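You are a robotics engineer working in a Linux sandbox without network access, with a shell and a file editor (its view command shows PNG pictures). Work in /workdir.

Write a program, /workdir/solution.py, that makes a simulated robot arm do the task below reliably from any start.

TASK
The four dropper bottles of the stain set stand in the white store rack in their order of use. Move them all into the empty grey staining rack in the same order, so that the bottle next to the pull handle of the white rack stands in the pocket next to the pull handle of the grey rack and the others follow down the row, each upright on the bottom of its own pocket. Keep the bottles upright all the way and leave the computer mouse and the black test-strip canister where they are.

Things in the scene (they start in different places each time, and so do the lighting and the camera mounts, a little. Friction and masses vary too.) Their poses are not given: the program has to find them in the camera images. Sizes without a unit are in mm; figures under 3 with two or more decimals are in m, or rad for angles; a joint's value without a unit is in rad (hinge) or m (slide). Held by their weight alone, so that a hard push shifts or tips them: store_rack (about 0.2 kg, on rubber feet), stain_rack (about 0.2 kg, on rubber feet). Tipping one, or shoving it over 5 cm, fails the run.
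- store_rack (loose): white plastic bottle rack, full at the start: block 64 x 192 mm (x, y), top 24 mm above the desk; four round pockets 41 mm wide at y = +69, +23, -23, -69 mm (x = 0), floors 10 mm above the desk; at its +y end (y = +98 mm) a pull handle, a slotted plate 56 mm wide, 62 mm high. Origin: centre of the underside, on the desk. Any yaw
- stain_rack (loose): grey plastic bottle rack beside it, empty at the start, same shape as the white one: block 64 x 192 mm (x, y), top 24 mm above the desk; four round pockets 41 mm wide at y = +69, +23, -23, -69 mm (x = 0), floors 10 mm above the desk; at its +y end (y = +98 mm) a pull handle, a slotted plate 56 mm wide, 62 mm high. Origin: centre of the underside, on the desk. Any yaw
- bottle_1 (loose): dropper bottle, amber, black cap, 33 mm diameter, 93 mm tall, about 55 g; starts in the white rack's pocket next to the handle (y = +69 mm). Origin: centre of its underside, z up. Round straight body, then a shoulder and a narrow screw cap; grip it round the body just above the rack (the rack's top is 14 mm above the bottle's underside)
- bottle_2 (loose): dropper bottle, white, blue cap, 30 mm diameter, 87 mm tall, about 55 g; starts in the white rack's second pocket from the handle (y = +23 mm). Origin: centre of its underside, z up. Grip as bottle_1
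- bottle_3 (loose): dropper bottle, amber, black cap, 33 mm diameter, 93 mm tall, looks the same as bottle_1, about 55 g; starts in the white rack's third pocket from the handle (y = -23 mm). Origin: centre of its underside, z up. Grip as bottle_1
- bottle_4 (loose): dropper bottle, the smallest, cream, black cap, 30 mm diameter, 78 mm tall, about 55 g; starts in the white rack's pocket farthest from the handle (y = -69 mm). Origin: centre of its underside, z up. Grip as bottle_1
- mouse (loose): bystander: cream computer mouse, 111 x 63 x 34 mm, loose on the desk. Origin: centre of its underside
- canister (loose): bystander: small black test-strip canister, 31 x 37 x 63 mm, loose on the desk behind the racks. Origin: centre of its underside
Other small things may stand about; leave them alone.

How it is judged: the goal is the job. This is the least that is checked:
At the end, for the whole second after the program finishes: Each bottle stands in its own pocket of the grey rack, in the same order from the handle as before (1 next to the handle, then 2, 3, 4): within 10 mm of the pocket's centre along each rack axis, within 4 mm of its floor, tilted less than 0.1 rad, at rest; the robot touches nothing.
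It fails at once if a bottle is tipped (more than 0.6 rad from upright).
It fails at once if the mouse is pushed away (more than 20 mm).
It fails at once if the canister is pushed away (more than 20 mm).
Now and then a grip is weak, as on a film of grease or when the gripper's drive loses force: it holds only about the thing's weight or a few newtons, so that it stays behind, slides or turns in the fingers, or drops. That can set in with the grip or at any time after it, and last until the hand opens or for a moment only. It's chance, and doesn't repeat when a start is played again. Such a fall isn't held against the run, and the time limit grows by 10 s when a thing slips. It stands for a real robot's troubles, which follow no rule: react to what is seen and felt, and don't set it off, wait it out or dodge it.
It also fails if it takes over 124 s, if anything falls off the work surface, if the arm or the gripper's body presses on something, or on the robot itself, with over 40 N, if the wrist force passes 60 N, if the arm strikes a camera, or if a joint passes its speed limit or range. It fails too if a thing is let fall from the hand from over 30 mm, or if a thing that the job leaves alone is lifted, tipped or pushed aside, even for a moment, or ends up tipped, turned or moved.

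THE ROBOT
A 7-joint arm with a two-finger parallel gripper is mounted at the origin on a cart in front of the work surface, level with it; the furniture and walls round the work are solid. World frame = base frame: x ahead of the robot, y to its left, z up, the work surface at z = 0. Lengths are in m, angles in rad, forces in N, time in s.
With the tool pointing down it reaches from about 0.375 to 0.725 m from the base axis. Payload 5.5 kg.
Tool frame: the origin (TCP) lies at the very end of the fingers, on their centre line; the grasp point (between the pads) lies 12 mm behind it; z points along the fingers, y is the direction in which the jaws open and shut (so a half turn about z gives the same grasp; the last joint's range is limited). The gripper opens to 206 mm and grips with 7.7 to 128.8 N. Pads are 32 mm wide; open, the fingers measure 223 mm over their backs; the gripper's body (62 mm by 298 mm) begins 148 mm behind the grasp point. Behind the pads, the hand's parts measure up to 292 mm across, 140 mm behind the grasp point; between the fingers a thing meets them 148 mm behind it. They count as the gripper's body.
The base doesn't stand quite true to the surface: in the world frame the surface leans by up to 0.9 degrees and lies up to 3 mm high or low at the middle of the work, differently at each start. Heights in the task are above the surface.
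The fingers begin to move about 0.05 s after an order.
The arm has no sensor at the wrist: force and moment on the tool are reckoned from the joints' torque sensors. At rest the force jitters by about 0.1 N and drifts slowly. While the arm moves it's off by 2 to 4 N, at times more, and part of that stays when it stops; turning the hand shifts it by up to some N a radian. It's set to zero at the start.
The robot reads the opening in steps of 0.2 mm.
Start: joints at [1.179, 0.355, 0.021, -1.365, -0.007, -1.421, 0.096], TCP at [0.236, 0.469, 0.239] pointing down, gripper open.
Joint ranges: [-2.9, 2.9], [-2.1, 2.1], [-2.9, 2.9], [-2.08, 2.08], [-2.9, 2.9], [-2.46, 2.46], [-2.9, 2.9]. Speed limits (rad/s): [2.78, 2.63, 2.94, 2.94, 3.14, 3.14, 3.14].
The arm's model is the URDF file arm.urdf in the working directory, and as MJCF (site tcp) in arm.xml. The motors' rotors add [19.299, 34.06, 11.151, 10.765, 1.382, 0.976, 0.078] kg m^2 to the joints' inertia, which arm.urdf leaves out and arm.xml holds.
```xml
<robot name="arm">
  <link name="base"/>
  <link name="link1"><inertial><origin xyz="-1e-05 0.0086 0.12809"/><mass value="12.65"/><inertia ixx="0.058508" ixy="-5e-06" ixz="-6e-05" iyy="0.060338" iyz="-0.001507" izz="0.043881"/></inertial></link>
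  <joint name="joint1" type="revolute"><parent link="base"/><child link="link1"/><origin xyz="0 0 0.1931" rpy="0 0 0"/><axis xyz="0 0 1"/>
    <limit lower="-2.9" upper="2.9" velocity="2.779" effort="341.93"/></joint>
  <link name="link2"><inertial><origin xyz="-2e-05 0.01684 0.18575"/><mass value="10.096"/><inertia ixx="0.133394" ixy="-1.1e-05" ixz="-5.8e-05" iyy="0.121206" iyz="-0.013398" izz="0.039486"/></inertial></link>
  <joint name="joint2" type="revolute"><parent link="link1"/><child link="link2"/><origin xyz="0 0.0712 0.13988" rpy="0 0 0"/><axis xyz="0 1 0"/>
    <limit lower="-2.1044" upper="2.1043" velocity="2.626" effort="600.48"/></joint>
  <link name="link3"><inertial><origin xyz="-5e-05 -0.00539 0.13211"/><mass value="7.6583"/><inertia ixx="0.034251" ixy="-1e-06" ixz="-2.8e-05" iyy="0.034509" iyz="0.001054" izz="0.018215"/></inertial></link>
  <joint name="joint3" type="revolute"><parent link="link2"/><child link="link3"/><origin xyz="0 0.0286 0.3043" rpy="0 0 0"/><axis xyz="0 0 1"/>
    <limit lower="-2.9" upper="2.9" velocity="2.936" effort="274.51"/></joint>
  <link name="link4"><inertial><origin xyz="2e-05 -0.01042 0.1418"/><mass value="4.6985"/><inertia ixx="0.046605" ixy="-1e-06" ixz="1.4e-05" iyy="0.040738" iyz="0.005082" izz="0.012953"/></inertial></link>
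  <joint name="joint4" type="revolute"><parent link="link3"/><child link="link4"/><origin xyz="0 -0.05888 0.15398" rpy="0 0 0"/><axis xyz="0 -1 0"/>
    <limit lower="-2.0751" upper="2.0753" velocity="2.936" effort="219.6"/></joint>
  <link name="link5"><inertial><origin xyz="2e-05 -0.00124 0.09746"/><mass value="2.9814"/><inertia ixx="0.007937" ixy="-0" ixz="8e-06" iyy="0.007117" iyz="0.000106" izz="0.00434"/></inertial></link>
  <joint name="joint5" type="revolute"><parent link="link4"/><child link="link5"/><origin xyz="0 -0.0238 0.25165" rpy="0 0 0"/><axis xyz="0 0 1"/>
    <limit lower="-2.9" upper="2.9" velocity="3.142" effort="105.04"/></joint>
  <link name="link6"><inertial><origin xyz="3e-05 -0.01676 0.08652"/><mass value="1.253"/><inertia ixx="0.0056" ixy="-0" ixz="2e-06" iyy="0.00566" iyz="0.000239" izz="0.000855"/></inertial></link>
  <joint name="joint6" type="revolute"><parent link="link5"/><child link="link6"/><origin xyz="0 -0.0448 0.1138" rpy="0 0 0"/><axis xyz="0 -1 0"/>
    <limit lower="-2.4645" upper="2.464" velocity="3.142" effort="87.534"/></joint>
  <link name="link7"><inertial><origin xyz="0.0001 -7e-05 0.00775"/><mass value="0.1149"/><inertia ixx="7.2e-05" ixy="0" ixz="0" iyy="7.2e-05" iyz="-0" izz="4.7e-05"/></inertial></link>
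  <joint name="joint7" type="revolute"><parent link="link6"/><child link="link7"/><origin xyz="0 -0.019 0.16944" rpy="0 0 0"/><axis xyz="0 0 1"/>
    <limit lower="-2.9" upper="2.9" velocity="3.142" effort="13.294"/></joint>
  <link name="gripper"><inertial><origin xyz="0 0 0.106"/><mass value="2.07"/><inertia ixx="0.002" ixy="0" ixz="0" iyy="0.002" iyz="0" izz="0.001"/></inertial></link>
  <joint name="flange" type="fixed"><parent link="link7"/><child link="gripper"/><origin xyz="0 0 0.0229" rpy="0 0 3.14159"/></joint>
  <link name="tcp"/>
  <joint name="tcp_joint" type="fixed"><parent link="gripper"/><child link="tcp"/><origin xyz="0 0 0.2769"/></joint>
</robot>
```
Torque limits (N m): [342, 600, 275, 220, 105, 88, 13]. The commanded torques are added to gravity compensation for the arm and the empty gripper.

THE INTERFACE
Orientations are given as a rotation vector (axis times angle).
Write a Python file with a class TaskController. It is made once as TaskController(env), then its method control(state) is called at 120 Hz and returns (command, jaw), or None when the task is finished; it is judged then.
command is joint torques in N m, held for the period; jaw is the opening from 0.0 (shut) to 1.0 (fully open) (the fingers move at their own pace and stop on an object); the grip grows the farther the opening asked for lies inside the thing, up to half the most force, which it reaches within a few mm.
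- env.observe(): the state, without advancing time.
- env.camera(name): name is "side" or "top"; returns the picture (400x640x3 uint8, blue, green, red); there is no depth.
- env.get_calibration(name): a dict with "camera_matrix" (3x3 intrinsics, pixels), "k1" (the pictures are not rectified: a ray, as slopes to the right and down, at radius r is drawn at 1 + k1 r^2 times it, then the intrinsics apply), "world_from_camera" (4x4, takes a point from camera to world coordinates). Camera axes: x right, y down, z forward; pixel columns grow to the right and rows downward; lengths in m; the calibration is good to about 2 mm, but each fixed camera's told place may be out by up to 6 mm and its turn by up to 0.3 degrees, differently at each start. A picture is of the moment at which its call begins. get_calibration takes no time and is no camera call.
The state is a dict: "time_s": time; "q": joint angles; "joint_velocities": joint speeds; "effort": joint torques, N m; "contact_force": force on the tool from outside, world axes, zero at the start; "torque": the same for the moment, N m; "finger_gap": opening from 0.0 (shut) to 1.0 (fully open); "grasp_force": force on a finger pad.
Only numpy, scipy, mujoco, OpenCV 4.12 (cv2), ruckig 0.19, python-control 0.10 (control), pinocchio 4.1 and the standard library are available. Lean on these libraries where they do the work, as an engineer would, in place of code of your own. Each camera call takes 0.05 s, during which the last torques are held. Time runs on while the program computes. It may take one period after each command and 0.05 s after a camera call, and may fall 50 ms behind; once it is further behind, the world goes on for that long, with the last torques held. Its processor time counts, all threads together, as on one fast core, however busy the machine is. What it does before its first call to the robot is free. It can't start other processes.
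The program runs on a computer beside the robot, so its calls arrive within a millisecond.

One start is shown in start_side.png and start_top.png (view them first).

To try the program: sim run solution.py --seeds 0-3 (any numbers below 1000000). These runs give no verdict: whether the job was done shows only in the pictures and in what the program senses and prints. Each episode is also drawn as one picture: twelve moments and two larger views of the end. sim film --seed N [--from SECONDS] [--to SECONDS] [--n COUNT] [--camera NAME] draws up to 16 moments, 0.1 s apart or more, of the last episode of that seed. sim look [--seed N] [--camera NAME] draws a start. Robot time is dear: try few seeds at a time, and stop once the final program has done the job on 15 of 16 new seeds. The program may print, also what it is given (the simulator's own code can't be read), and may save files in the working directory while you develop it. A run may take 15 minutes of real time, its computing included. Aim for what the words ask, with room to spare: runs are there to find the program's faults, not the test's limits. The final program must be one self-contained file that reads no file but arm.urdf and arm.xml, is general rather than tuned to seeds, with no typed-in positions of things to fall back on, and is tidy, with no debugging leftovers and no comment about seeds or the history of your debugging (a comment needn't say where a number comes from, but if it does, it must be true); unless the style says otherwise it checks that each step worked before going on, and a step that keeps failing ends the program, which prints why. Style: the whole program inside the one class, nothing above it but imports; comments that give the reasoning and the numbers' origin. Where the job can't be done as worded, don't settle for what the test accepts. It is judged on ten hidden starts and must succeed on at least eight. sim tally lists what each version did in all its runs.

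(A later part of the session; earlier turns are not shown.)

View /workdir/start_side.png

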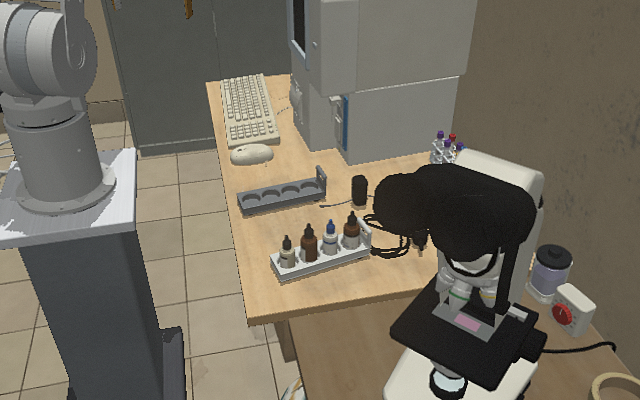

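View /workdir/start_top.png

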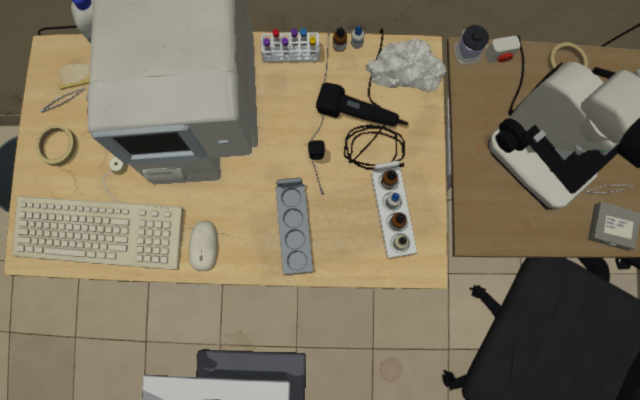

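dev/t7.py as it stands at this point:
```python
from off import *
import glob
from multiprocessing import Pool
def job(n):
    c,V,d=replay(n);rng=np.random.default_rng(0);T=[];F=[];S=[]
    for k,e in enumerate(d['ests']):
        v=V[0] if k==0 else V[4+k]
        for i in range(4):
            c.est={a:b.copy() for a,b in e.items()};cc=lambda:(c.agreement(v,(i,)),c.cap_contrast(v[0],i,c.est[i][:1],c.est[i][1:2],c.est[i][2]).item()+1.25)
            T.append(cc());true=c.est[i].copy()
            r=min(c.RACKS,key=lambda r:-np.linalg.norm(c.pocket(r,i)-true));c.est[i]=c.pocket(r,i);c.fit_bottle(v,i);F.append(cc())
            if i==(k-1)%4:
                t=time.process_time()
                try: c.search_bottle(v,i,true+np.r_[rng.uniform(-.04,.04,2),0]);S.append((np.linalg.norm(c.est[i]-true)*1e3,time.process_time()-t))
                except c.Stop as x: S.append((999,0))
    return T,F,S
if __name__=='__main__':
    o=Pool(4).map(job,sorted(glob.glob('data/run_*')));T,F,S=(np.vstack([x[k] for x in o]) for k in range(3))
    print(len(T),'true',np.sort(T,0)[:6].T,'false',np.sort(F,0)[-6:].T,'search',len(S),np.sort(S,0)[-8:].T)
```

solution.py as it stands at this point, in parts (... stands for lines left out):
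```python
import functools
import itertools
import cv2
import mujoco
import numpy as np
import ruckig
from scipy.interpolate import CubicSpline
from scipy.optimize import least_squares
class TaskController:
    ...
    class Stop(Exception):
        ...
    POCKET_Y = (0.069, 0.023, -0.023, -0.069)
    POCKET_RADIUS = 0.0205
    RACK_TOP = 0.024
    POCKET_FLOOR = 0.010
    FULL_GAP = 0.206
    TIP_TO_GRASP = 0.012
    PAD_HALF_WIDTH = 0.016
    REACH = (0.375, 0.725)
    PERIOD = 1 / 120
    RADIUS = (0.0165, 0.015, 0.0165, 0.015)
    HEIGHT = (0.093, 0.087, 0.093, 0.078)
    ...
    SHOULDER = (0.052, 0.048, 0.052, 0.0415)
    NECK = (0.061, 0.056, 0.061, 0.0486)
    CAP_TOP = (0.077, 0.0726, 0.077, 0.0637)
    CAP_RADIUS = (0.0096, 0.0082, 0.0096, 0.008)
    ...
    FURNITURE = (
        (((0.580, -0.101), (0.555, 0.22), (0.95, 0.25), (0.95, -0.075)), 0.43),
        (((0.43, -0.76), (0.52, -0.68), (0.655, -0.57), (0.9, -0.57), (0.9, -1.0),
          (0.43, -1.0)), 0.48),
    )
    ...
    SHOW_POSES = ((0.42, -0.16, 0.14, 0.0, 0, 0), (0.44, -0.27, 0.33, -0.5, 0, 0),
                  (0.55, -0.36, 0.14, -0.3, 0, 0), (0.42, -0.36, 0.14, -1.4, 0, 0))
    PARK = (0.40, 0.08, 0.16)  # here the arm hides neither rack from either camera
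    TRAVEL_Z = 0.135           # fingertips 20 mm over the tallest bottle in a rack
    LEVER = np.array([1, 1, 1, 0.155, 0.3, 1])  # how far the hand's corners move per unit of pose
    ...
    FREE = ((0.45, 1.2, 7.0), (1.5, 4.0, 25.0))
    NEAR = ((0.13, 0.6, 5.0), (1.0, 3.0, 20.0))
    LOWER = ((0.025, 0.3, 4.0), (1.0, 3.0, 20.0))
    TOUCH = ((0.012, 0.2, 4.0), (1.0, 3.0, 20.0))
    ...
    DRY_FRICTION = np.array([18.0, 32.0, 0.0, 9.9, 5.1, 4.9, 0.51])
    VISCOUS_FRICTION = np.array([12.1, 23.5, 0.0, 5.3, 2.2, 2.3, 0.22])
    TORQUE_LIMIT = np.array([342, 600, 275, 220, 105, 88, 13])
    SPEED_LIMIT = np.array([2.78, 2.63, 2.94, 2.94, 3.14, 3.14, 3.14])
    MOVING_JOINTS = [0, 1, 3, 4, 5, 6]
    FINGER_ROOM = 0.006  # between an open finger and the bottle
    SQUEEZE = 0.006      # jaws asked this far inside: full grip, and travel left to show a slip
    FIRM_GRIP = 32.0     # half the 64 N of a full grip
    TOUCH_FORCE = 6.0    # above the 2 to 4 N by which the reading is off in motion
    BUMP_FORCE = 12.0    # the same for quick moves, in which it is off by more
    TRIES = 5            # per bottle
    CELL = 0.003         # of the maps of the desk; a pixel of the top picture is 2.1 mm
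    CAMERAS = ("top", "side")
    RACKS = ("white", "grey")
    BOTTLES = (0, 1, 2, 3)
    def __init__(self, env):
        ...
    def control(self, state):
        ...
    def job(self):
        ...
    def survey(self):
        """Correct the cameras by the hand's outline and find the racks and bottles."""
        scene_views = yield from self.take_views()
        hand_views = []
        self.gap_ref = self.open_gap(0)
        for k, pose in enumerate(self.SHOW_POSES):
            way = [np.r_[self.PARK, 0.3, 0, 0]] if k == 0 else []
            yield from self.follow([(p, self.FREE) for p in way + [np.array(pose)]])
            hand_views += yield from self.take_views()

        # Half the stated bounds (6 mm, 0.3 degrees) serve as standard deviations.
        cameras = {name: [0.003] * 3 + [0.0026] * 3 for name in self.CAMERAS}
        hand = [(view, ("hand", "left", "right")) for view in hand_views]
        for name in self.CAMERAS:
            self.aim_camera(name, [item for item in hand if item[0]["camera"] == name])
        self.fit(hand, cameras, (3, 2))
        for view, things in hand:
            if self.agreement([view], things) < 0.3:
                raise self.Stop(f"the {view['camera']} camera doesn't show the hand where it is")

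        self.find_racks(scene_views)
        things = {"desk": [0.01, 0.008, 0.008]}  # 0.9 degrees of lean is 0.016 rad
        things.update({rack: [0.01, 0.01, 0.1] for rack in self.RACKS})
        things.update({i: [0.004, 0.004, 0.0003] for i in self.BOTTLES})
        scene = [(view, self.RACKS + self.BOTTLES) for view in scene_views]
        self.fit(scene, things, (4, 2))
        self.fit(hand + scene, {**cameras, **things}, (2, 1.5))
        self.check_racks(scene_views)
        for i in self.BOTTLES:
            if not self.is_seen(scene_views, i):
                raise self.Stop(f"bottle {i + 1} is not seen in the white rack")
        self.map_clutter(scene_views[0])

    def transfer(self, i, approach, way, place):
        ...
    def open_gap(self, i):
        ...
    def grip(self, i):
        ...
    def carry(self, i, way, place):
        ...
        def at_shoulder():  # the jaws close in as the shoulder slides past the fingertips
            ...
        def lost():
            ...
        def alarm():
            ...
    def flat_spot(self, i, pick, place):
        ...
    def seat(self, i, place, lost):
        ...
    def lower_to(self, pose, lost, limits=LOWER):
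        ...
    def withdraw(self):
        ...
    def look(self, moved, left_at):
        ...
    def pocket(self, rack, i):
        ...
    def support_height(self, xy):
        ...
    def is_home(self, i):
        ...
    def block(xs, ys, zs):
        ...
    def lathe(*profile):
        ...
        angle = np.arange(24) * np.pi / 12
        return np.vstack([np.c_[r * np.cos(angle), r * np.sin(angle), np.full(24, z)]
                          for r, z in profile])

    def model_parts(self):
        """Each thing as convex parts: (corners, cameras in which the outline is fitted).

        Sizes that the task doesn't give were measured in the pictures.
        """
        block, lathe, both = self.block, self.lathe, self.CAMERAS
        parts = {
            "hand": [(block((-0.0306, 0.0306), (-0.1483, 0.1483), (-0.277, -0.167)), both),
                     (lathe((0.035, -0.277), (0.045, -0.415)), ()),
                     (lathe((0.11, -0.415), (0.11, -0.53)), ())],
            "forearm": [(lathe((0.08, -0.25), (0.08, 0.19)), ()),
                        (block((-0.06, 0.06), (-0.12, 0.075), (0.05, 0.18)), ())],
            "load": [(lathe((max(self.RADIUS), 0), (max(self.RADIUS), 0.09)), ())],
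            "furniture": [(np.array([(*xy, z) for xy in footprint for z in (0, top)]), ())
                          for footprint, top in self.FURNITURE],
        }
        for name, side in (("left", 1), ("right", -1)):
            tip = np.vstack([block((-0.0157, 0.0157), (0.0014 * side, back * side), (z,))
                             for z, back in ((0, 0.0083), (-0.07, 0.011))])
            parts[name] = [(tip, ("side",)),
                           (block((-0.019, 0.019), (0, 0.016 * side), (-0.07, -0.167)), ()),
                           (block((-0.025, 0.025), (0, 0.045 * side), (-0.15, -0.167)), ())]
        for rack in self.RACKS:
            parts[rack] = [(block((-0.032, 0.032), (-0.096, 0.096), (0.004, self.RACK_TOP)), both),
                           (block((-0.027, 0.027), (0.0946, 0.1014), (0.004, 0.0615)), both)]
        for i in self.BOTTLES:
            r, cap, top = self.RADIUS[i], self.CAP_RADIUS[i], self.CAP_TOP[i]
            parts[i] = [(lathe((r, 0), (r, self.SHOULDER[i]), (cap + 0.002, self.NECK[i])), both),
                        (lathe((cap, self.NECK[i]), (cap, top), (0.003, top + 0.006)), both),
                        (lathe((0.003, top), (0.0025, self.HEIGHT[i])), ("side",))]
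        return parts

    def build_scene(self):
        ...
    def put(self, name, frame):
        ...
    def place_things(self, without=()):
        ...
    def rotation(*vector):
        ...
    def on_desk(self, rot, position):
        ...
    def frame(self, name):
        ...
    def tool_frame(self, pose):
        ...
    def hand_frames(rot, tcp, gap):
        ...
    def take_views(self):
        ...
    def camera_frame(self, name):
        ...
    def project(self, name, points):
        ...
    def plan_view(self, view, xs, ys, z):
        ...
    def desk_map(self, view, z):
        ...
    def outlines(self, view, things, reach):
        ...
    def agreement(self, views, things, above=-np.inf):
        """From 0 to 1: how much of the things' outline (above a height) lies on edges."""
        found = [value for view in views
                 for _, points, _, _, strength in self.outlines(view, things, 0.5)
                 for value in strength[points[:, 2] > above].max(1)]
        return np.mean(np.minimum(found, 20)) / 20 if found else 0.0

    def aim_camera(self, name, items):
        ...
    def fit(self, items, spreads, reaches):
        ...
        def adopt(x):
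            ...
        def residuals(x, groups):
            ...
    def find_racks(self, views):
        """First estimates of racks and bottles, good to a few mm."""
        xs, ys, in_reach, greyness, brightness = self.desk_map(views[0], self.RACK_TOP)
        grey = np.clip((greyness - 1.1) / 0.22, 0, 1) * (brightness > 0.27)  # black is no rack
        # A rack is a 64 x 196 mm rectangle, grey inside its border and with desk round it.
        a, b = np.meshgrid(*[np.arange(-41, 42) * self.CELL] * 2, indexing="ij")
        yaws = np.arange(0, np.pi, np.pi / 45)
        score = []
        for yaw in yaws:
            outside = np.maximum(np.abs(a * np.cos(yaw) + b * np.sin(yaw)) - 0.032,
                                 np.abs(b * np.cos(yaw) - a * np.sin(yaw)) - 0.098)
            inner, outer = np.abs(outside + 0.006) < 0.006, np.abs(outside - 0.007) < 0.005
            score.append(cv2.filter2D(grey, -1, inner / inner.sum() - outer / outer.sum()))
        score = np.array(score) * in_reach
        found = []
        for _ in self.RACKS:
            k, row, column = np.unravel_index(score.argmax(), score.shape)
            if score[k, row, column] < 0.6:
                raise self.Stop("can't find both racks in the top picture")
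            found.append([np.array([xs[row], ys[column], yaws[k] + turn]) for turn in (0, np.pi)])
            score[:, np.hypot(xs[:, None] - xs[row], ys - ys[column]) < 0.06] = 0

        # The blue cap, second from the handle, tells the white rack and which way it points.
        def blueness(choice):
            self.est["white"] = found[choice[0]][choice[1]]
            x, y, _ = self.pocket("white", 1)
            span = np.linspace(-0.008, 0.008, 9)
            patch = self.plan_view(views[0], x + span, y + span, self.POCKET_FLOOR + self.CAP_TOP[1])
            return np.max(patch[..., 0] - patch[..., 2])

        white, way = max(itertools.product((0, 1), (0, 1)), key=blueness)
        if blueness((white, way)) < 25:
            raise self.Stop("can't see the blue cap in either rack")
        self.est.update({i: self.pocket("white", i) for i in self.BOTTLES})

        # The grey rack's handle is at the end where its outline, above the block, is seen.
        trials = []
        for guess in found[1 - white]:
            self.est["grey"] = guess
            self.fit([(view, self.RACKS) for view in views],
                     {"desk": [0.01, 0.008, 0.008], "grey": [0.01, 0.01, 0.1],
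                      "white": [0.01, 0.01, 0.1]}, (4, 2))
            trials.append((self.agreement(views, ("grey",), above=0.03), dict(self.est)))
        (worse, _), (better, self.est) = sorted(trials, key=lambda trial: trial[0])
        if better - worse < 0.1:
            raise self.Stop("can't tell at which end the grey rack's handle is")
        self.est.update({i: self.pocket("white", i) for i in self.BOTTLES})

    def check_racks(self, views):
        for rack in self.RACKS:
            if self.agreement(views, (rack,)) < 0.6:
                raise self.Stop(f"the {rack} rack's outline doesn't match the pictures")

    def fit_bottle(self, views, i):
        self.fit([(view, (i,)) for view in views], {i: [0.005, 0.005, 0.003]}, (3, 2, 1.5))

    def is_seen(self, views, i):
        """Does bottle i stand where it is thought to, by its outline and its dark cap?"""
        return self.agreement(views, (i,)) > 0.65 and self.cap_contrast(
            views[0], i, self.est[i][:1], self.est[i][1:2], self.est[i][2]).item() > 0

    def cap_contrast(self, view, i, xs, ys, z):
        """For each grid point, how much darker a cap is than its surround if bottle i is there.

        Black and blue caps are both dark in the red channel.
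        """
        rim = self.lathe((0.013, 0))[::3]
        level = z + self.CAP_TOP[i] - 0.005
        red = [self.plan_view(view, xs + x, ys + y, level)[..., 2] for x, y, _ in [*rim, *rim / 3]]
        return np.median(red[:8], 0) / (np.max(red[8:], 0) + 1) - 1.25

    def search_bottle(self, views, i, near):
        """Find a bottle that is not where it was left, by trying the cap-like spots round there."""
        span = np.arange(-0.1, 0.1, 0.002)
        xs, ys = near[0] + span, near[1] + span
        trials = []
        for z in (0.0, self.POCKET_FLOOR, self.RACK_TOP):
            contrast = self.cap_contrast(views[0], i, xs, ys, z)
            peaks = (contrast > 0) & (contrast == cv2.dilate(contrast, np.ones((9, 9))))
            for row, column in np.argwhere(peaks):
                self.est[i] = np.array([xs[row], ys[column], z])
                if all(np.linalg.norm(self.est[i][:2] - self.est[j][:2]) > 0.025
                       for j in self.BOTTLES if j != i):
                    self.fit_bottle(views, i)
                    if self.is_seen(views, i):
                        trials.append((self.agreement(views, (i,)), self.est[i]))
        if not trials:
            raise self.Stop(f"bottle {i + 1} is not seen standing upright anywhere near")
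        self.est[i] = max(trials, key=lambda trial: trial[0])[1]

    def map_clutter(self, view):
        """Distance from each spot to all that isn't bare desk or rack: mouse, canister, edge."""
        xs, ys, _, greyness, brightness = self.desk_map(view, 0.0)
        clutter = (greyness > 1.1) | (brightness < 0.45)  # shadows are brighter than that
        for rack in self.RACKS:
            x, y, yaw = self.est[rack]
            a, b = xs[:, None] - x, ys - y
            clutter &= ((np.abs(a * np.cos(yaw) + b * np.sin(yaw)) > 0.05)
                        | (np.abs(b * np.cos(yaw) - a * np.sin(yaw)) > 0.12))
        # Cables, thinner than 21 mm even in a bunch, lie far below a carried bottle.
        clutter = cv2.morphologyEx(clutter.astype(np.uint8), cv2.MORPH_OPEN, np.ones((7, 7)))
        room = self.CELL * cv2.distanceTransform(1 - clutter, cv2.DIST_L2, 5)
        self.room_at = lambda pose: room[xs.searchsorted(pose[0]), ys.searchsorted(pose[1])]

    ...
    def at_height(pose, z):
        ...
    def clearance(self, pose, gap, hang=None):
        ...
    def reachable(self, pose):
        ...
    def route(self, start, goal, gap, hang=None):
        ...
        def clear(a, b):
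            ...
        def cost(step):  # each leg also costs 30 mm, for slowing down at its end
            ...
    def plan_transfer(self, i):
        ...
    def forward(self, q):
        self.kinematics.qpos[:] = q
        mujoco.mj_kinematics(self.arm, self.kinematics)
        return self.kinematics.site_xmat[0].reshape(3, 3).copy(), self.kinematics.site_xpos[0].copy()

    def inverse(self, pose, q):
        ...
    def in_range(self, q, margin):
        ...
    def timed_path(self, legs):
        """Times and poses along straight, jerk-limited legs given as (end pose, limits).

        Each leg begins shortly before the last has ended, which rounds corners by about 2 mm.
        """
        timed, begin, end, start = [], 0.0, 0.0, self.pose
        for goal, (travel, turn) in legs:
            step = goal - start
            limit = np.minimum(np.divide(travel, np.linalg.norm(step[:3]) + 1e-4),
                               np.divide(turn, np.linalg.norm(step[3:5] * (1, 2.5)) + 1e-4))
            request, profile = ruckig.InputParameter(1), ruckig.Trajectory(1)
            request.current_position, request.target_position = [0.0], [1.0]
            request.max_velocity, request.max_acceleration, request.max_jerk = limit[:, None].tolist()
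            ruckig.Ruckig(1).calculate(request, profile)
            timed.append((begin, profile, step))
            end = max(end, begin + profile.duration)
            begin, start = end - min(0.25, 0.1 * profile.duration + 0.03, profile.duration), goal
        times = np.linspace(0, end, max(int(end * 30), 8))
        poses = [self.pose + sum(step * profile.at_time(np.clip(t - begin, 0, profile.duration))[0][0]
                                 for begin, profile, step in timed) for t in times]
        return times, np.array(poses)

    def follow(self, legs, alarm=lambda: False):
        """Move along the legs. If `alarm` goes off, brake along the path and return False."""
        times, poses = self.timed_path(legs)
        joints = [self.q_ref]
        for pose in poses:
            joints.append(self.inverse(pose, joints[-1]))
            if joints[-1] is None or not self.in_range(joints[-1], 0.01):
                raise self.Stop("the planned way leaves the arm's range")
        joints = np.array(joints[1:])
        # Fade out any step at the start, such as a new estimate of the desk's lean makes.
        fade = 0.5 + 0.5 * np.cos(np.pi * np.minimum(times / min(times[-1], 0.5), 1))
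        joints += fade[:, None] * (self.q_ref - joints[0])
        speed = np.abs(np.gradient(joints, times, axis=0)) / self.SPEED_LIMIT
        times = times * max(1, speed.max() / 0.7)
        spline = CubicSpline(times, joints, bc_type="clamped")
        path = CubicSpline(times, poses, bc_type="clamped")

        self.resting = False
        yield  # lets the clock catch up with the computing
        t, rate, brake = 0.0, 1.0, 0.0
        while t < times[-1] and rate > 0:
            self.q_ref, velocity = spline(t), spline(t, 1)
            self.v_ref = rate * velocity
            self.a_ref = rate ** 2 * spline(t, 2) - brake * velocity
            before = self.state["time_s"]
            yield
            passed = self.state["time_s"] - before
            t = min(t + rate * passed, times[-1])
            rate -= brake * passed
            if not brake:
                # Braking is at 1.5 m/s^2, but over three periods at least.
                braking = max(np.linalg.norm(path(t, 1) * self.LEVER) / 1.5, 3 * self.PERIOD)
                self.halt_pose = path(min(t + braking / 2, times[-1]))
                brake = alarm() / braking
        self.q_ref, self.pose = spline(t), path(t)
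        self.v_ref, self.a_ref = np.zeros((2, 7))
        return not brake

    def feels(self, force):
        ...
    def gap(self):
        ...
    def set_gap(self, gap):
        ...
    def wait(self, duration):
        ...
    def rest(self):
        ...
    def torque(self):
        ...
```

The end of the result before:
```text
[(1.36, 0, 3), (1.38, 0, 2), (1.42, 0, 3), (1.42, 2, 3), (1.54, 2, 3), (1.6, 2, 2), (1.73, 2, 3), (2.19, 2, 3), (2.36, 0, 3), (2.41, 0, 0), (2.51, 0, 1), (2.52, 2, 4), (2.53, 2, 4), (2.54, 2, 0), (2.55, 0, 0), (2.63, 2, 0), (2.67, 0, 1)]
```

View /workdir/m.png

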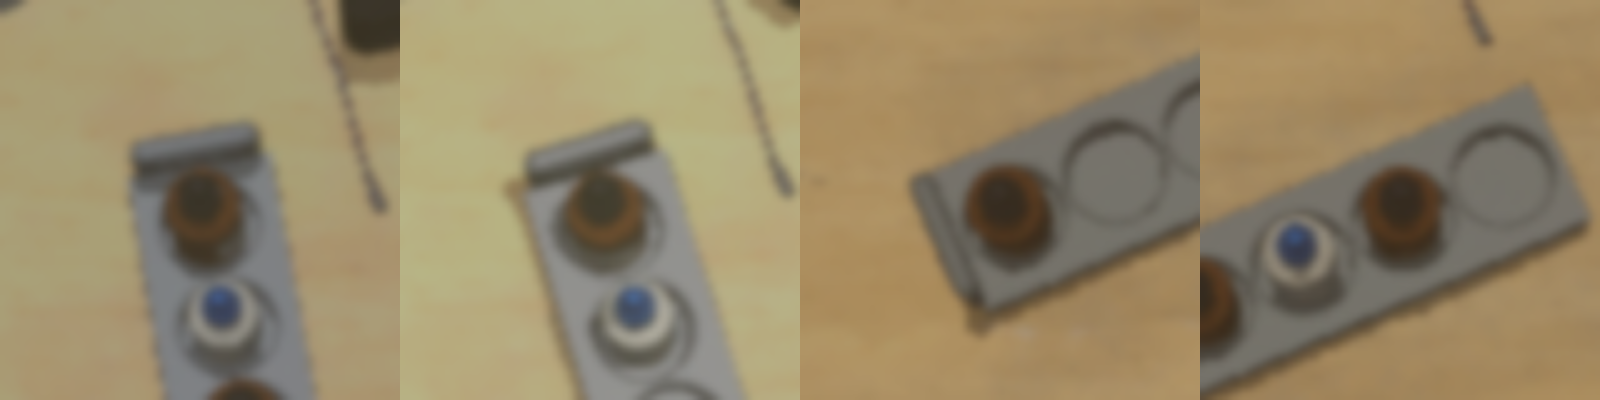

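```bash
cd /workdir; python3 - <<'E'
s=open('solution.py').read()
def rep(a,b):
    global s
    assert s.count(a)==1,(a,s.count(a)); s=s.replace(a,b)
a=s.index("    def is_seen("); b=s.index("    def map_clutter(")
s=s[:a]+'''    def is_seen(self, views, i):
        """Does bottle i stand where it is thought to, by its outline and its dark cap?"""
        x, y, z = self.est[i][:, None]
        return (self.agreement(views, (i,)) > 0.75
                and self.cap_contrast(views[0], i, x, y, z.item()).item() > self.CAP_CONTRAST)

    def cap_contrast(self, view, i, xs, ys, z):
        """For bottle i at each grid point: the red just round its cap over the red in the cap.

        Black and blue caps are both dark in the red channel, while amber is not.
        """
        ring = self.lathe((0.013, 0))[::3]
        level = z + self.CAP_TOP[i] - 0.005
        around, inside = ([self.plan_view(view, xs + x, ys + y, level)[..., 2] for x, y, _ in spots]
                          for spots in (ring, ring / 3))
        return np.median(around, 0) / (np.max(inside, 0) + 1)

    def search_bottle(self, views, i, near):
        """Find a bottle that isn't where it was left by trying the cap-like spots nearby."""
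        span = np.arange(-0.1, 0.1, 0.002)
        xs, ys = near[0] + span, near[1] + span
        trials = []
        for z in (0.0, self.POCKET_FLOOR, self.RACK_TOP):
            contrast = self.cap_contrast(views[0], i, xs, ys, z)
            peaks = contrast == cv2.dilate(contrast, np.ones((9, 9)))
            for row, column in np.argwhere(peaks & (contrast > self.CAP_CONTRAST)):
                self.est[i] = np.array([xs[row], ys[column], z])
                if any(np.linalg.norm(self.est[i][:2] - self.est[j][:2]) < 0.025
                       for j in self.BOTTLES if j != i):
                    continue  # that is another bottle's cap
                self.fit_bottle(views, i)
                if self.is_seen(views, i):
                    supported = abs(self.est[i][2] - self.support_height(self.est[i][:2])) < 0.004
                    trials.append((supported + self.agreement(views, (i,)), self.est[i]))
        if not trials:
            raise self.Stop(f"bottle {i + 1} is not seen standing upright anywhere near")
        self.est[i] = max(trials, key=lambda trial: trial[0])[1]

'''+s[b:]
rep('''    TRIES = 5 ''','''    CAP_CONTRAST = 1.15  # measured: 1.35 or more on a cap, even in glare; about 1 without one
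    TRIES = 5 ''')
rep("self.agreement([view], things) < 0.3","self.agreement([view], things) < 0.5")
rep('''        Sizes that the task doesn't give were measured in the pictures.
''','''        Parts with a fitted outline have the sizes measured in the pictures. The others
        (wrist, forearm, finger roots) only hide or hit things and are rough estimates.
        "load" stands for the carried bottle; "left" and "right" are the fingers.
''')
rep('''        """From 0 to 1: how much of the things' outline (above a height) lies on edges."""''','''        """From 0 to 1: how much of the things' outline (above a height) lies on edges.

        A step of 20 grey levels per pixel counts in full; true fits score 0.8 or more.
        """''')
rep('''            patch = self.plan_view(views[0], x + span, y + span, self.POCKET_FLOOR + self.CAP_TOP[1])
''','''            level = self.POCKET_FLOOR + self.CAP_TOP[1]
            patch = self.plan_view(views[0], x + span, y + span, level)
''')
rep('''        return self.kinematics.site_xmat[0].reshape(3, 3).copy(), self.kinematics.site_xpos[0].copy()
''','''        tcp = self.kinematics.site("tcp")
        return tcp.xmat.reshape(3, 3).copy(), tcp.xpos.copy()
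''')
rep('''            request.max_velocity, request.max_acceleration, request.max_jerk = limit[:, None].tolist()
''','''            request.max_velocity, request.max_acceleration, request.max_jerk = (
                limit[:, None].tolist())
''')
rep('''        poses = [self.pose + sum(step * profile.at_time(np.clip(t - begin, 0, profile.duration))[0][0]
                                 for begin, profile, step in timed) for t in times]
        return times, np.array(poses)
''','''        poses = np.tile(self.pose, (len(times), 1))
        for begin, profile, step in timed:
            poses += [step * profile.at_time(t)[0][0]
                      for t in np.clip(times - begin, 0, profile.duration)]
        return times, poses
''')
rep('''        speed = np.abs(np.gradient''','''        # Slow down if need be, to stay within 70 % of the joints' speed limits.
        speed = np.abs(np.gradient''')
rep('''            if score[k, row, column] < 0.6:
''','''            if score[k, row, column] < 0.6:  # racks score about 0.9
''')
rep('''        if blueness((white, way)) < 25:
''','''        if blueness((white, way)) < 25:  # the cap gives over 50, anything else under 10
''')
open('solution.py','w').write(s)
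E
awk 'length>100{print FILENAME": "FNR}' solution.py; cd dev; sed -i 's/+1.25)/)/' t7.py; OPENBLAS_NUM_THREADS=1 python3 t7.py; cat ../solution.py
```

```text
368 true [[0.8918 0.9025 0.9051 0.9059 0.9092 0.9115]
 [1.3595 1.3605 1.3606 1.3714 1.3781 1.3847]] false [[0.8072 0.8116 0.8163 0.8204 0.8511 0.8988]
 [0.986  0.9883 0.9899 0.9902 0.9908 1.073 ]] search 92 [[0.7517 0.8742 0.8802 0.9329 1.0798 1.3739 1.4913 1.8729]
 [0.7989 0.8743 0.915  0.9467 0.9578 0.9794 1.0434 1.1375]]
import functools
import itertools

import cv2
import mujoco
import numpy as np
import ruckig
from scipy.interpolate import CubicSpline
from scipy.optimize import least_squares


class TaskController:
    """Moves four dropper bottles from the white rack to the same pockets of the grey rack.

    A pocket leaves a bottle only 4 mm of play, and the cameras as told can be over 10 mm
    out. So the hand is first shown to both cameras, and cameras, desk, racks and bottles
    are fitted together to the outlines in the pictures. Then, bottle by bottle: plan, grip,
    carry, set down by touch, move out of view and look whether it worked.

    A "pose" is (x, y, z, yaw, tilt, shift) in the desk's frame, which is the world frame but
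    for the desk's slight lean. x, y, z is the point where the pads meet a bottle's axis;
    tilt is about the jaw axis, so the pads stay upright; shift is how far the pads' middle
    lies beside the bottle's axis. Steps that take time are generators that yield once per
    control period.
    """

    class Stop(Exception):
        """The job can't go on; the message says why."""

    # From the task.
    POCKET_Y = (0.069, 0.023, -0.023, -0.069)
    POCKET_RADIUS = 0.0205
    RACK_TOP = 0.024
    POCKET_FLOOR = 0.010
    FULL_GAP = 0.206
    TIP_TO_GRASP = 0.012
    PAD_HALF_WIDTH = 0.016
    REACH = (0.375, 0.725)
    PERIOD = 1 / 120
    RADIUS = (0.0165, 0.015, 0.0165, 0.015)
    HEIGHT = (0.093, 0.087, 0.093, 0.078)

    # The rest of each bottle's profile, measured in the cameras' pictures.
    SHOULDER = (0.052, 0.048, 0.052, 0.0415)
    NECK = (0.061, 0.056, 0.061, 0.0486)
    CAP_TOP = (0.077, 0.0726, 0.077, 0.0637)
    CAP_RADIUS = (0.0096, 0.0082, 0.0096, 0.008)

    # Keep-out zones (footprint, height) for the fixed furniture that the 298 mm wide hand
    # could reach: the analyser and the microscope, triangulated from both cameras and
    # widened by about 10 mm.
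    FURNITURE = (
        (((0.580, -0.101), (0.555, 0.22), (0.95, 0.25), (0.95, -0.075)), 0.43),
        (((0.43, -0.76), (0.52, -0.68), (0.655, -0.57), (0.9, -0.57), (0.9, -1.0),
          (0.43, -1.0)), 0.48),
    )

    # Hand poses shown to the cameras. They spread over the work in place and height, which
    # separates a camera's shift from its turn, and one end of the hand shows past the wrist.
    SHOW_POSES = ((0.42, -0.16, 0.14, 0.0, 0, 0), (0.44, -0.27, 0.33, -0.5, 0, 0),
                  (0.55, -0.36, 0.14, -0.3, 0, 0), (0.42, -0.36, 0.14, -1.4, 0, 0))
    PARK = (0.40, 0.08, 0.16)  # here the arm hides neither rack from either camera
    TRAVEL_Z = 0.135           # fingertips 20 mm over the tallest bottle in a rack
    LEVER = np.array([1, 1, 1, 0.155, 0.3, 1])  # how far the hand's corners move per unit of pose

    # Limits of (speed, acceleration, jerk), for travel in m and for turning in rad.
    FREE = ((0.45, 1.2, 7.0), (1.5, 4.0, 25.0))
    NEAR = ((0.13, 0.6, 5.0), (1.0, 3.0, 20.0))
    LOWER = ((0.025, 0.3, 4.0), (1.0, 3.0, 20.0))
    TOUCH = ((0.012, 0.2, 4.0), (1.0, 3.0, 20.0))

    # Joint friction (N m, and N m s/rad), fitted to logged free moves. Joint 3 never moves.
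    DRY_FRICTION = np.array([18.0, 32.0, 0.0, 9.9, 5.1, 4.9, 0.51])
    VISCOUS_FRICTION = np.array([12.1, 23.5, 0.0, 5.3, 2.2, 2.3, 0.22])
    TORQUE_LIMIT = np.array([342, 600, 275, 220, 105, 88, 13])
    SPEED_LIMIT = np.array([2.78, 2.63, 2.94, 2.94, 3.14, 3.14, 3.14])
    MOVING_JOINTS = [0, 1, 3, 4, 5, 6]

    FINGER_ROOM = 0.006  # between an open finger and the bottle
    SQUEEZE = 0.006      # jaws asked this far inside: full grip, and travel left to show a slip
    FIRM_GRIP = 32.0     # half the 64 N of a full grip
    TOUCH_FORCE = 6.0    # above the 2 to 4 N by which the reading is off in motion
    BUMP_FORCE = 12.0    # the same for quick moves, in which it is off by more
    CAP_CONTRAST = 1.15  # measured: 1.35 or more on a cap, even in glare; about 1 without one
    TRIES = 5            # per bottle
    CELL = 0.003         # of the maps of the desk; a pixel of the top picture is 2.1 mm

    CAMERAS = ("top", "side")
    RACKS = ("white", "grey")
    BOTTLES = (0, 1, 2, 3)

    def __init__(self, env):
        cv2.setNumThreads(1)  # all threads count as computing time
        self.arm = mujoco.MjModel.from_xml_path("arm.xml")
        self.arm.opt.gravity[:] = 0  # the robot adds gravity compensation itself
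        self.dynamics = mujoco.MjData(self.arm)
        self.kinematics = mujoco.MjData(self.arm)
        self.parts = self.model_parts()
        self.build_scene()

        self.env = env
        self.told = {name: env.get_calibration(name) for name in self.CAMERAS}
        # All that is fitted: each camera's error (shift, turn), the desk (height, lean about
        # x and y) and, once found, each rack (x, y, yaw) and bottle's underside (x, y, z).
        self.est = {"top": np.zeros(6), "side": np.zeros(6), "desk": np.zeros(3)}
        self.state = env.observe()
        self.q_ref = np.array(self.state["q"])
        self.v_ref, self.a_ref, self.integral = np.zeros((3, 7))
        self.gap_ref = self.FULL_GAP
        self.resting = False
        rot, tcp = self.forward(self.q_ref)
        yaw = np.arctan2(rot[1, 0], rot[0, 0])
        self.pose = np.r_[tcp - self.TIP_TO_GRASP * rot[:, 2], yaw, 0, 0]
        self.halt_pose = self.pose  # where the hand would come to rest if it braked now
        self.steps = self.job()

    def control(self, state):
        self.state = state
        try:
            next(self.steps)
        except StopIteration:
            return None
        except self.Stop as reason:
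            print(f"Stopped at {state['time_s']:.1f} s: {reason}")
            return None
        return self.torque(), self.gap_ref / self.FULL_GAP

    # ------------------------------------------------------------------ the job

    def job(self):
        yield from self.survey()
        tries = [0] * 4
        while todo := [i for i in self.BOTTLES if not self.is_home(i)]:
            yield from self.rest()
            # A bottle that can't be reached yet may become free once a neighbour has gone.
            plan = next(filter(None, map(self.plan_transfer, todo)), None)
            if plan is None:
                raise self.Stop(f"no clear way to move bottle {todo[0] + 1}")
            i = plan[0]
            if tries[i] == self.TRIES:
                raise self.Stop(f"bottle {i + 1} is not in its pocket after {tries[i]} tries")
            tries[i] += 1
            left_at = yield from self.transfer(*plan)
            yield from self.withdraw()
            yield from self.look(i, left_at)
        print("Seen: all four bottles stand in their pockets of the grey rack.")

    def survey(self):
        """Correct the cameras by the hand's outline and find the racks and bottles."""
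        scene_views = yield from self.take_views()
        hand_views = []
        self.gap_ref = self.open_gap(0)
        for k, pose in enumerate(self.SHOW_POSES):
            way = [np.r_[self.PARK, 0.3, 0, 0]] if k == 0 else []
            yield from self.follow([(p, self.FREE) for p in way + [np.array(pose)]])
            hand_views += yield from self.take_views()

        # Half the stated bounds (6 mm, 0.3 degrees) serve as standard deviations.
        cameras = {name: [0.003] * 3 + [0.0026] * 3 for name in self.CAMERAS}
        hand = [(view, ("hand", "left", "right")) for view in hand_views]
        for name in self.CAMERAS:
            self.aim_camera(name, [item for item in hand if item[0]["camera"] == name])
        self.fit(hand, cameras, (3, 2))
        for view, things in hand:
            if self.agreement([view], things) < 0.5:
                raise self.Stop(f"the {view['camera']} camera doesn't show the hand where it is")

        self.find_racks(scene_views)
        things = {"desk": [0.01, 0.008, 0.008]}  # 0.9 degrees of lean is 0.016 rad
        things.update({rack: [0.01, 0.01, 0.1] for rack in self.RACKS})
        things.update({i: [0.004, 0.004, 0.0003] for i in self.BOTTLES})
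        scene = [(view, self.RACKS + self.BOTTLES) for view in scene_views]
        self.fit(scene, things, (4, 2))
        self.fit(hand + scene, {**cameras, **things}, (2, 1.5))
        self.check_racks(scene_views)
        for i in self.BOTTLES:
            if not self.is_seen(scene_views, i):
                raise self.Stop(f"bottle {i + 1} is not seen in the white rack")
        self.map_clutter(scene_views[0])

    def transfer(self, i, approach, way, place):
        """Try once to move bottle i to its pocket. Returns where (x, y) the hand left it."""
        yield from self.set_gap(self.open_gap(i))
        yield from self.follow([(pose, self.FREE) for pose in approach[:-1]])
        if not (yield from self.follow([(approach[-1], self.NEAR)], self.feels(self.BUMP_FORCE))):
            print(f"Bottle {i + 1}: the fingers met something on the way down.")
        elif not (yield from self.grip(i)):
            print(f"Bottle {i + 1}: no firm grip.")
        else:
            yield from self.carry(i, way, place)
        yield from self.set_gap(self.open_gap(i))
        return self.pose[:2].copy()

    def open_gap(self, i):
        return 2 * (self.RADIUS[i] + self.FINGER_ROOM)

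    def grip(self, i):
        """Close on the bottle; true if the opening fits its body and the pads press on it."""
        width = 2 * self.RADIUS[i]
        for _ in range(2):
            yield from self.set_gap(width - self.SQUEEZE)
            # In a firm grip the opening reads about 1.5 mm less than the bottle's width.
            if abs(self.gap() - width) < 0.003 and self.state["grasp_force"] > self.FIRM_GRIP:
                return True
            yield from self.set_gap(self.open_gap(i))
        return False

    def carry(self, i, way, place):
        """Carry the bottle and set it down: in its pocket or, if the grip weakens, on the
        first flat spot, so that it doesn't drop on a rack's edge or arrive askew."""
        pick, held_gap = self.pose, self.gap()
        weak, refuge = False, None

        def at_shoulder():  # the jaws close in as the shoulder slides past the fingertips
            return self.gap() < held_gap - 0.0012

        def lost():
            return at_shoulder() and self.state["grasp_force"] < 0.5

        def alarm():
            nonlocal weak, refuge
            weak = weak or at_shoulder() or self.state["grasp_force"] < self.FIRM_GRIP
            refuge = self.flat_spot(i, pick, place) if weak else None
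            return lost() or refuge is not None

        if (yield from self.follow([(pose, self.NEAR) for pose in way], alarm)):
            yield from self.seat(i, place, lost)
        elif not lost():
            print(f"Bottle {i + 1}: weak grip; setting it down to grip it anew.")
            yield from self.lower_to(refuge, lost)
        if lost():
            print(f"Bottle {i + 1} slipped out of the fingers.")
            yield from self.wait(0.3)  # it comes to rest with the fingers still round its cap

    def flat_spot(self, i, pick, place):
        """The pose that stands the bottle safely where the hand would halt now, or None."""
        if np.linalg.norm(self.halt_pose[:2] - pick[:2]) < 0.004:
            return pick
        grip = place[2] - self.POCKET_FLOOR
        on_desk = self.at_height(self.halt_pose, grip)
        if self.clearance(on_desk, self.open_gap(i), grip) > 0.005 and self.reachable(on_desk):
            return on_desk
        return None

    def seat(self, i, place, lost):
        """Lower the bottle until it stands on the pocket's floor."""
        yield from self.lower_to(place, lost)
        early = self.pose[2] - place[2]
        if lost() or early < 0.009:  # the rim is 14 mm up, so it is past the rim
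            return
        # Either it stands on the rim, or it has slid down in the fingers and is on the floor.
        # Only in the first case does it go deeper after a step aside, smaller than its play.
        print(f"Bottle {i + 1} touched down {1000 * early:.0f} mm early; feeling for the pocket.")
        for step in ((1, 0), (-1, 0), (0, 1), (0, -1), (0, 0)):
            aside = place.copy()
            aside[:2] += 0.003 * self.rotation(0, 0, place[3])[:2, :2] @ step
            yield from self.follow([(self.at_height(self.pose, self.pose[2] + 0.002), self.NEAR)])
            yield from self.lower_to(aside, lost, self.TOUCH)
            if lost() or self.pose[2] - place[2] < early - 0.007:
                return

    def lower_to(self, pose, lost, limits=LOWER):
        """Go down until the hand feels support, or 2.5 mm past where it should have: in a
        weak grip the bottle slides up between the pads and nothing is felt."""
        yield from self.follow([(self.at_height(pose, self.pose[2]), self.NEAR)])
        touched = self.feels(self.TOUCH_FORCE)
        yield from self.follow([(self.at_height(pose, min(self.pose[2], pose[2] + 0.003)), limits),
                                (self.at_height(pose, pose[2] - 0.0025), self.TOUCH)],
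                               lambda: touched() or lost())

    def withdraw(self):
        """Rise straight up and go where both cameras see the racks."""
        above = self.at_height(self.pose, max(self.pose[2], self.TRAVEL_Z))
        yield from self.follow([(above, self.NEAR)])
        yield from self.rest()
        self.place_things(without=self.BOTTLES)  # all are below the fingertips now
        for yaw in (np.clip(above[3], -2.4, 2.4), 0.0):
            if way := self.route(above, np.r_[self.PARK, yaw, 0, 0], self.gap_ref):
                yield from self.follow([(pose, self.FREE) for pose in way])
                return
        raise self.Stop("no clear way out of the cameras' view")

    def look(self, moved, left_at):
        """Measure racks and bottles afresh after an attempt on bottle `moved`."""
        views = yield from self.take_views()
        self.est[moved] = np.r_[left_at, self.support_height(left_at)]
        self.fit([(view, self.RACKS) for view in views],
                 {rack: [0.005, 0.005, 0.05] for rack in self.RACKS}, (4, 2, 1.5))
        self.check_racks(views)
        for i in sorted(self.BOTTLES, key=lambda i: i == moved):
            expected = self.est[i].copy()
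            self.fit_bottle(views, i)
            if not self.is_seen(views, i):
                self.search_bottle(views, i, expected)

    def pocket(self, rack, i):
        x, y, yaw = self.est[rack]
        return np.array([x - self.POCKET_Y[i] * np.sin(yaw), y + self.POCKET_Y[i] * np.cos(yaw),
                         self.POCKET_FLOOR])

    def support_height(self, xy):
        """Height of what a bottle at xy stands on: pocket floor, rack top or desk."""
< truncated lines 307-694 >
...e(views, i)
                if self.is_seen(views, i):
                    supported = abs(self.est[i][2] - self.support_height(self.est[i][:2])) < 0.004
                    trials.append((supported + self.agreement(views, (i,)), self.est[i]))
        if not trials:
            raise self.Stop(f"bottle {i + 1} is not seen standing upright anywhere near")
        self.est[i] = max(trials, key=lambda trial: trial[0])[1]

    def map_clutter(self, view):
        """Distance from each spot to all that isn't bare desk or rack: mouse, canister, edge."""
        xs, ys, _, greyness, brightness = self.desk_map(view, 0.0)
        clutter = (greyness > 1.1) | (brightness < 0.45)  # shadows are brighter than that
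        for rack in self.RACKS:
            x, y, yaw = self.est[rack]
            a, b = xs[:, None] - x, ys - y
            clutter &= ((np.abs(a * np.cos(yaw) + b * np.sin(yaw)) > 0.05)
                        | (np.abs(b * np.cos(yaw) - a * np.sin(yaw)) > 0.12))
        # Cables, thinner than 21 mm even in a bunch, lie far below a carried bottle.
        clutter = cv2.morphologyEx(clutter.astype(np.uint8), cv2.MORPH_OPEN, np.ones((7, 7)))
        room = self.CELL * cv2.distanceTransform(1 - clutter, cv2.DIST_L2, 5)
        self.room_at = lambda pose: room[xs.searchsorted(pose[0]), ys.searchsorted(pose[1])]

    # ------------------------------------------------------------------ planning

    @staticmethod
    def at_height(pose, z):
        return np.r_[pose[:2], z, pose[3:]]

    def clearance(self, pose, gap, hang=None):
        """Distance, up to 10 mm, from the hand to the scene; with `hang`, also from a bottle
        whose underside is that far below the grasp point."""
        for name, frame in self.hand_frames(*self.tool_frame(pose), gap).items():
            self.put(name, frame)
        self.put("load", hang and self.on_desk(np.eye(3), pose[:3] - (0, 0, hang)))
        mujoco.mj_kinematics(self.scene, self.scene_data)
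        mujoco.mj_collision(self.scene, self.scene_data)
        return self.scene_data.contact.dist.min(initial=0.01)

    def reachable(self, pose):
        """Inside the joint ranges, and clear of the straight wrist (joint 6 at zero)."""
        bearing = np.arctan2(pose[1], pose[0])
        guess = np.array([bearing, 0.5, self.q_ref[2], -1.7, 0, -1.0, bearing - pose[3]])
        q = self.inverse(pose, guess)
        return q is not None and q[5] < -0.35 and self.in_range(q, 0.03)

    def route(self, start, goal, gap, hang=None):
        """The shortest clear way found from start to goal (left out: start), or None.

        It may have one corner near each end, which is enough to leave a row sideways and
        to get the hand's long body round the analyser.
        """
        need = min(0.005, *(self.clearance(pose, gap, hang) - 0.0005 for pose in (start, goal)))
        room = min(0.045, *(self.room_at(pose) - 0.004 for pose in (start, goal))) if hang else 0
        if need < 0.002:
            return None
        nodes = []
        for end, other in ((start, goal), (goal, start)):
            nodes.append([end])
            for radius, k, share in itertools.product((0.055, 0.09, 0.14), range(12), (0, 0.5)):
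                angle = end[3] + k * np.pi / 6
                nodes[-1].append(end + np.r_[radius * np.cos(angle), radius * np.sin(angle), 0,
                                             share * (other - end)[3:]])
        heads, tails = np.array(nodes)

        def clear(a, b):
            count = int(np.abs((b - a) * self.LEVER).sum() / 0.006) + 2
            # Golden-ratio order spreads the first samples out, so a clash shows early.
            shares = np.argsort(np.arange(count) * 0.618 % 1) / (count - 1)
            poses = a + shares[:, None] * (b - a)
            return (all(self.clearance(pose, gap, hang) >= need
                        and (not hang or self.room_at(pose) >= room) for pose in poses)
                    and all(self.reachable(pose) for pose in np.linspace(a, b, 4)))

        def cost(step):  # each leg also costs 30 mm, for slowing down at its end
            length = np.linalg.norm(step * self.LEVER, axis=-1)
            return length + 0.03 * (length > 0)

        head_clear = functools.cache(lambda h: h == 0 or clear(start, heads[h]))
        tail_clear = functools.cache(lambda t: t == 0 or clear(tails[t], goal))
        total = cost(heads - start)[:, None] + cost(heads[:, None] - tails) + cost(tails - goal)
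        for index in np.argsort(total, axis=None):
            h, t = divmod(index, len(tails))
            if total[h, t] > total[0, 0] + 0.25:
                break
            if head_clear(h) and tail_clear(t) and clear(heads[h], tails[t]):
                return [heads[h]] * int(h > 0) + [tails[t]] * int(t > 0) + [goal]
        return None

    def plan_transfer(self, i):
        """(i, way down to the bottle, way of carrying it, pose that seats it), or None."""
        self.place_things(without=(i,))
        source = np.r_[self.est[i][:2], self.support_height(self.est[i][:2])]
        target = self.pocket("grey", i)
        gap = self.open_gap(i)  # also in carrying, so that the hand may open anywhere
        # The fingertips stay 10 mm over the rack; a little less for a bottle on the desk, so
        # that enough of its body is between the pads.
        tips = np.clip(self.RACK_TOP + 0.010 - source[2], 0.024, 0.031)

        # The bottle is round, so the yaw may differ at the two ends, but tilt and shift may
        # not. Those two are the way past the analyser where the handle or the neighbours
        # leave little choice of yaw. A shift of 9 mm keeps the bottle 7 mm inside the pads.
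        # Costs are in rad of turning; each mm of clearance short of 8 counts as 0.5.
        options = []
        for tilt, shift in itertools.product((0, 0.12, -0.12, 0.24, -0.24, 0.36, -0.36),
                                             (0, 0.005, -0.005, 0.009, -0.009)):
            grip = (tips + self.TIP_TO_GRASP * np.cos(tilt)
                    + self.PAD_HALF_WIDTH * abs(np.sin(tilt)))
            ends = []
            for spot in (source, target):
                yaws = np.arctan2(spot[1], spot[0]) + np.arange(-2.8, 2.85, 0.1)
                poses = [np.r_[spot + (0, 0, grip), yaw, tilt, shift] for yaw in yaws]
                short = [0.008 - min(self.clearance(pose, gap), 0.008) for pose in poses]
                ends.append([(500 * s, pose) for s, pose in zip(short, poses) if s < 0.005])
            options += [(a + b + abs(place[3] - pick[3]) + 0.2 * abs(pick[3] - self.pose[3])
                         + 6 * abs(tilt) + 150 * abs(shift), pick, place)
                        for (a, pick), (b, place) in itertools.product(*ends)]
        options.sort(key=lambda option: option[0])

        usable = functools.cache(lambda *pose: all(
            self.reachable(self.at_height(np.array(pose), z)) for z in (pose[2], self.TRAVEL_Z)))
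        chosen = []
        for _, pick, place in options:
            if usable(*pick) and usable(*place) and all(
                    np.abs(np.r_[pick - a, place - b]).max() > 0.21 for a, b in chosen):
                chosen.append((pick, place))
                if len(chosen) == 4:
                    break

        # A bottle can slide unfelt until its shoulder passes the fingertips. It is carried
        # just so high that it would still clear the racks by 6 mm: should it drop, it mostly
        # lands upright. Only if no such way exists does it go over the other bottles.
        hang = self.SHOULDER[i] + self.TIP_TO_GRASP
        for underside in (self.RACK_TOP, self.POCKET_FLOOR + max(self.HEIGHT)):
            z = underside + 0.006 + hang
            for pick, place in chosen:
                lifted, above = self.at_height(pick, z), self.at_height(pick, self.TRAVEL_Z)
                way = self.route(lifted, self.at_height(place, z), gap, hang)
                approach = way and self.route(self.pose, above, gap)
                if approach:
                    return i, approach + [pick], [lifted] + way, place
        return None

    # ------------------------------------------------------------------ motion

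    def forward(self, q):
        self.kinematics.qpos[:] = q
        mujoco.mj_kinematics(self.arm, self.kinematics)
        tcp = self.kinematics.site("tcp")
        return tcp.xmat.reshape(3, 3).copy(), tcp.xpos.copy()

    def inverse(self, pose, q):
        """Joint angles for a pose by Newton's method from q, or None. Joint 3 stays put, so
        a pose always has the same posture."""
        goal_rot, goal = self.tool_frame(pose)
        q, jacobian = q.copy(), np.zeros((6, 7))
        for _ in range(12):
            rot, tcp = self.forward(q)
            error = np.concatenate([goal - tcp, cv2.Rodrigues(goal_rot @ rot.T)[0][:, 0]])
            mujoco.mj_comPos(self.arm, self.kinematics)
            mujoco.mj_jacSite(self.arm, self.kinematics, jacobian[:3], jacobian[3:], 0)
            step = np.linalg.solve(jacobian[:, self.MOVING_JOINTS], error)
            size = np.abs(step).max()
            q[self.MOVING_JOINTS] += step / max(1, 2 * size)
            if size < 1e-3:
                return q
        return None

    def in_range(self, q, margin):
        low, high = self.arm.jnt_range.T
        return np.all((q > low + margin) & (q < high - margin))

    def timed_path(self, legs):
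        """Times and poses along straight, jerk-limited legs given as (end pose, limits).

        Each leg begins shortly before the last has ended, which rounds corners by about 2 mm.
        """
        timed, begin, end, start = [], 0.0, 0.0, self.pose
        for goal, (travel, turn) in legs:
            step = goal - start
            limit = np.minimum(np.divide(travel, np.linalg.norm(step[:3]) + 1e-4),
                               np.divide(turn, np.linalg.norm(step[3:5] * (1, 2.5)) + 1e-4))
            request, profile = ruckig.InputParameter(1), ruckig.Trajectory(1)
            request.current_position, request.target_position = [0.0], [1.0]
            request.max_velocity, request.max_acceleration, request.max_jerk = (
                limit[:, None].tolist())
            ruckig.Ruckig(1).calculate(request, profile)
            timed.append((begin, profile, step))
            end = max(end, begin + profile.duration)
            begin, start = end - min(0.25, 0.1 * profile.duration + 0.03, profile.duration), goal
        times = np.linspace(0, end, max(int(end * 30), 8))
        poses = np.tile(self.pose, (len(times), 1))
        for begin, profile, step in timed:
            poses += [step * profile.at_time(t)[0][0]
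                      for t in np.clip(times - begin, 0, profile.duration)]
        return times, poses

    def follow(self, legs, alarm=lambda: False):
        """Move along the legs. If `alarm` goes off, brake along the path and return False."""
        times, poses = self.timed_path(legs)
        joints = [self.q_ref]
        for pose in poses:
            joints.append(self.inverse(pose, joints[-1]))
            if joints[-1] is None or not self.in_range(joints[-1], 0.01):
                raise self.Stop("the planned way leaves the arm's range")
        joints = np.array(joints[1:])
        # Fade out any step at the start, such as a new estimate of the desk's lean makes.
        fade = 0.5 + 0.5 * np.cos(np.pi * np.minimum(times / min(times[-1], 0.5), 1))
        joints += fade[:, None] * (self.q_ref - joints[0])
        # Slow down if need be, to stay within 70 % of the joints' speed limits.
        speed = np.abs(np.gradient(joints, times, axis=0)) / self.SPEED_LIMIT
        times = times * max(1, speed.max() / 0.7)
        spline = CubicSpline(times, joints, bc_type="clamped")
        path = CubicSpline(times, poses, bc_type="clamped")

        self.resting = False
        yield  # lets the clock catch up with the computing
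        t, rate, brake = 0.0, 1.0, 0.0
        while t < times[-1] and rate > 0:
            self.q_ref, velocity = spline(t), spline(t, 1)
            self.v_ref = rate * velocity
            self.a_ref = rate ** 2 * spline(t, 2) - brake * velocity
            before = self.state["time_s"]
            yield
            passed = self.state["time_s"] - before
            t = min(t + rate * passed, times[-1])
            rate -= brake * passed
            if not brake:
                # Braking is at 1.5 m/s^2, but over three periods at least.
                braking = max(np.linalg.norm(path(t, 1) * self.LEVER) / 1.5, 3 * self.PERIOD)
                self.halt_pose = path(min(t + braking / 2, times[-1]))
                brake = alarm() / braking
        self.q_ref, self.pose = spline(t), path(t)
        self.v_ref, self.a_ref = np.zeros((2, 7))
        return not brake

    def feels(self, force):
        """An alarm for an upward push on the hand, counted from the present reading."""
        baseline = self.state["contact_force"][2]
        return lambda: self.state["contact_force"][2] - baseline > force

    def gap(self):
        return self.state["finger_gap"] * self.FULL_GAP

    def set_gap(self, gap):
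        """Order an opening and wait until the fingers have reached it or stopped."""
        self.gap_ref, self.resting = gap, False
        recent = []
        while abs(self.gap() - gap) > 0.0005 and len(recent) < 2 / self.PERIOD:
            recent.append(self.gap())
            if len(recent) > 24 and np.ptp(recent[-12:]) < 0.0003:
                break
            yield

    def wait(self, duration):
        end = self.state["time_s"] + duration
        while self.state["time_s"] < end:
            yield

    def rest(self):
        """Send zero torque, to be held through camera calls and long computing: gravity is
        compensated, and friction keeps the arm still."""
        self.resting = True
        yield

    def torque(self):
        """Computed torque with friction fed forward and a slow, bounded integral."""
        if self.resting:
            self.integral[:] = 0
            return np.zeros(7)
        q, v = np.asarray(self.state["q"]), np.asarray(self.state["joint_velocities"])
        error = self.q_ref - q
        bandwidth = 32.0  # rad/s, well under the 120 Hz control rate
        self.integral = np.clip(self.integral + 4 * error * self.PERIOD, -0.002, 0.002)
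        self.dynamics.qpos[:], self.dynamics.qvel[:] = q, self.v_ref
        self.dynamics.qacc[:] = (self.a_ref + bandwidth ** 2 * (error + self.integral)
                                 + 1.8 * bandwidth * (self.v_ref - v))
        mujoco.mj_inverse(self.arm, self.dynamics)
        # The error joins the wanted speed so that friction is also overcome at a standstill.
        friction = (0.9 * self.DRY_FRICTION * np.tanh((self.v_ref + 8 * error) / 0.004)
                    + self.VISCOUS_FRICTION * self.v_ref)
        return np.clip(self.dynamics.qfrc_inverse + friction, -self.TORQUE_LIMIT, self.TORQUE_LIMIT)
```

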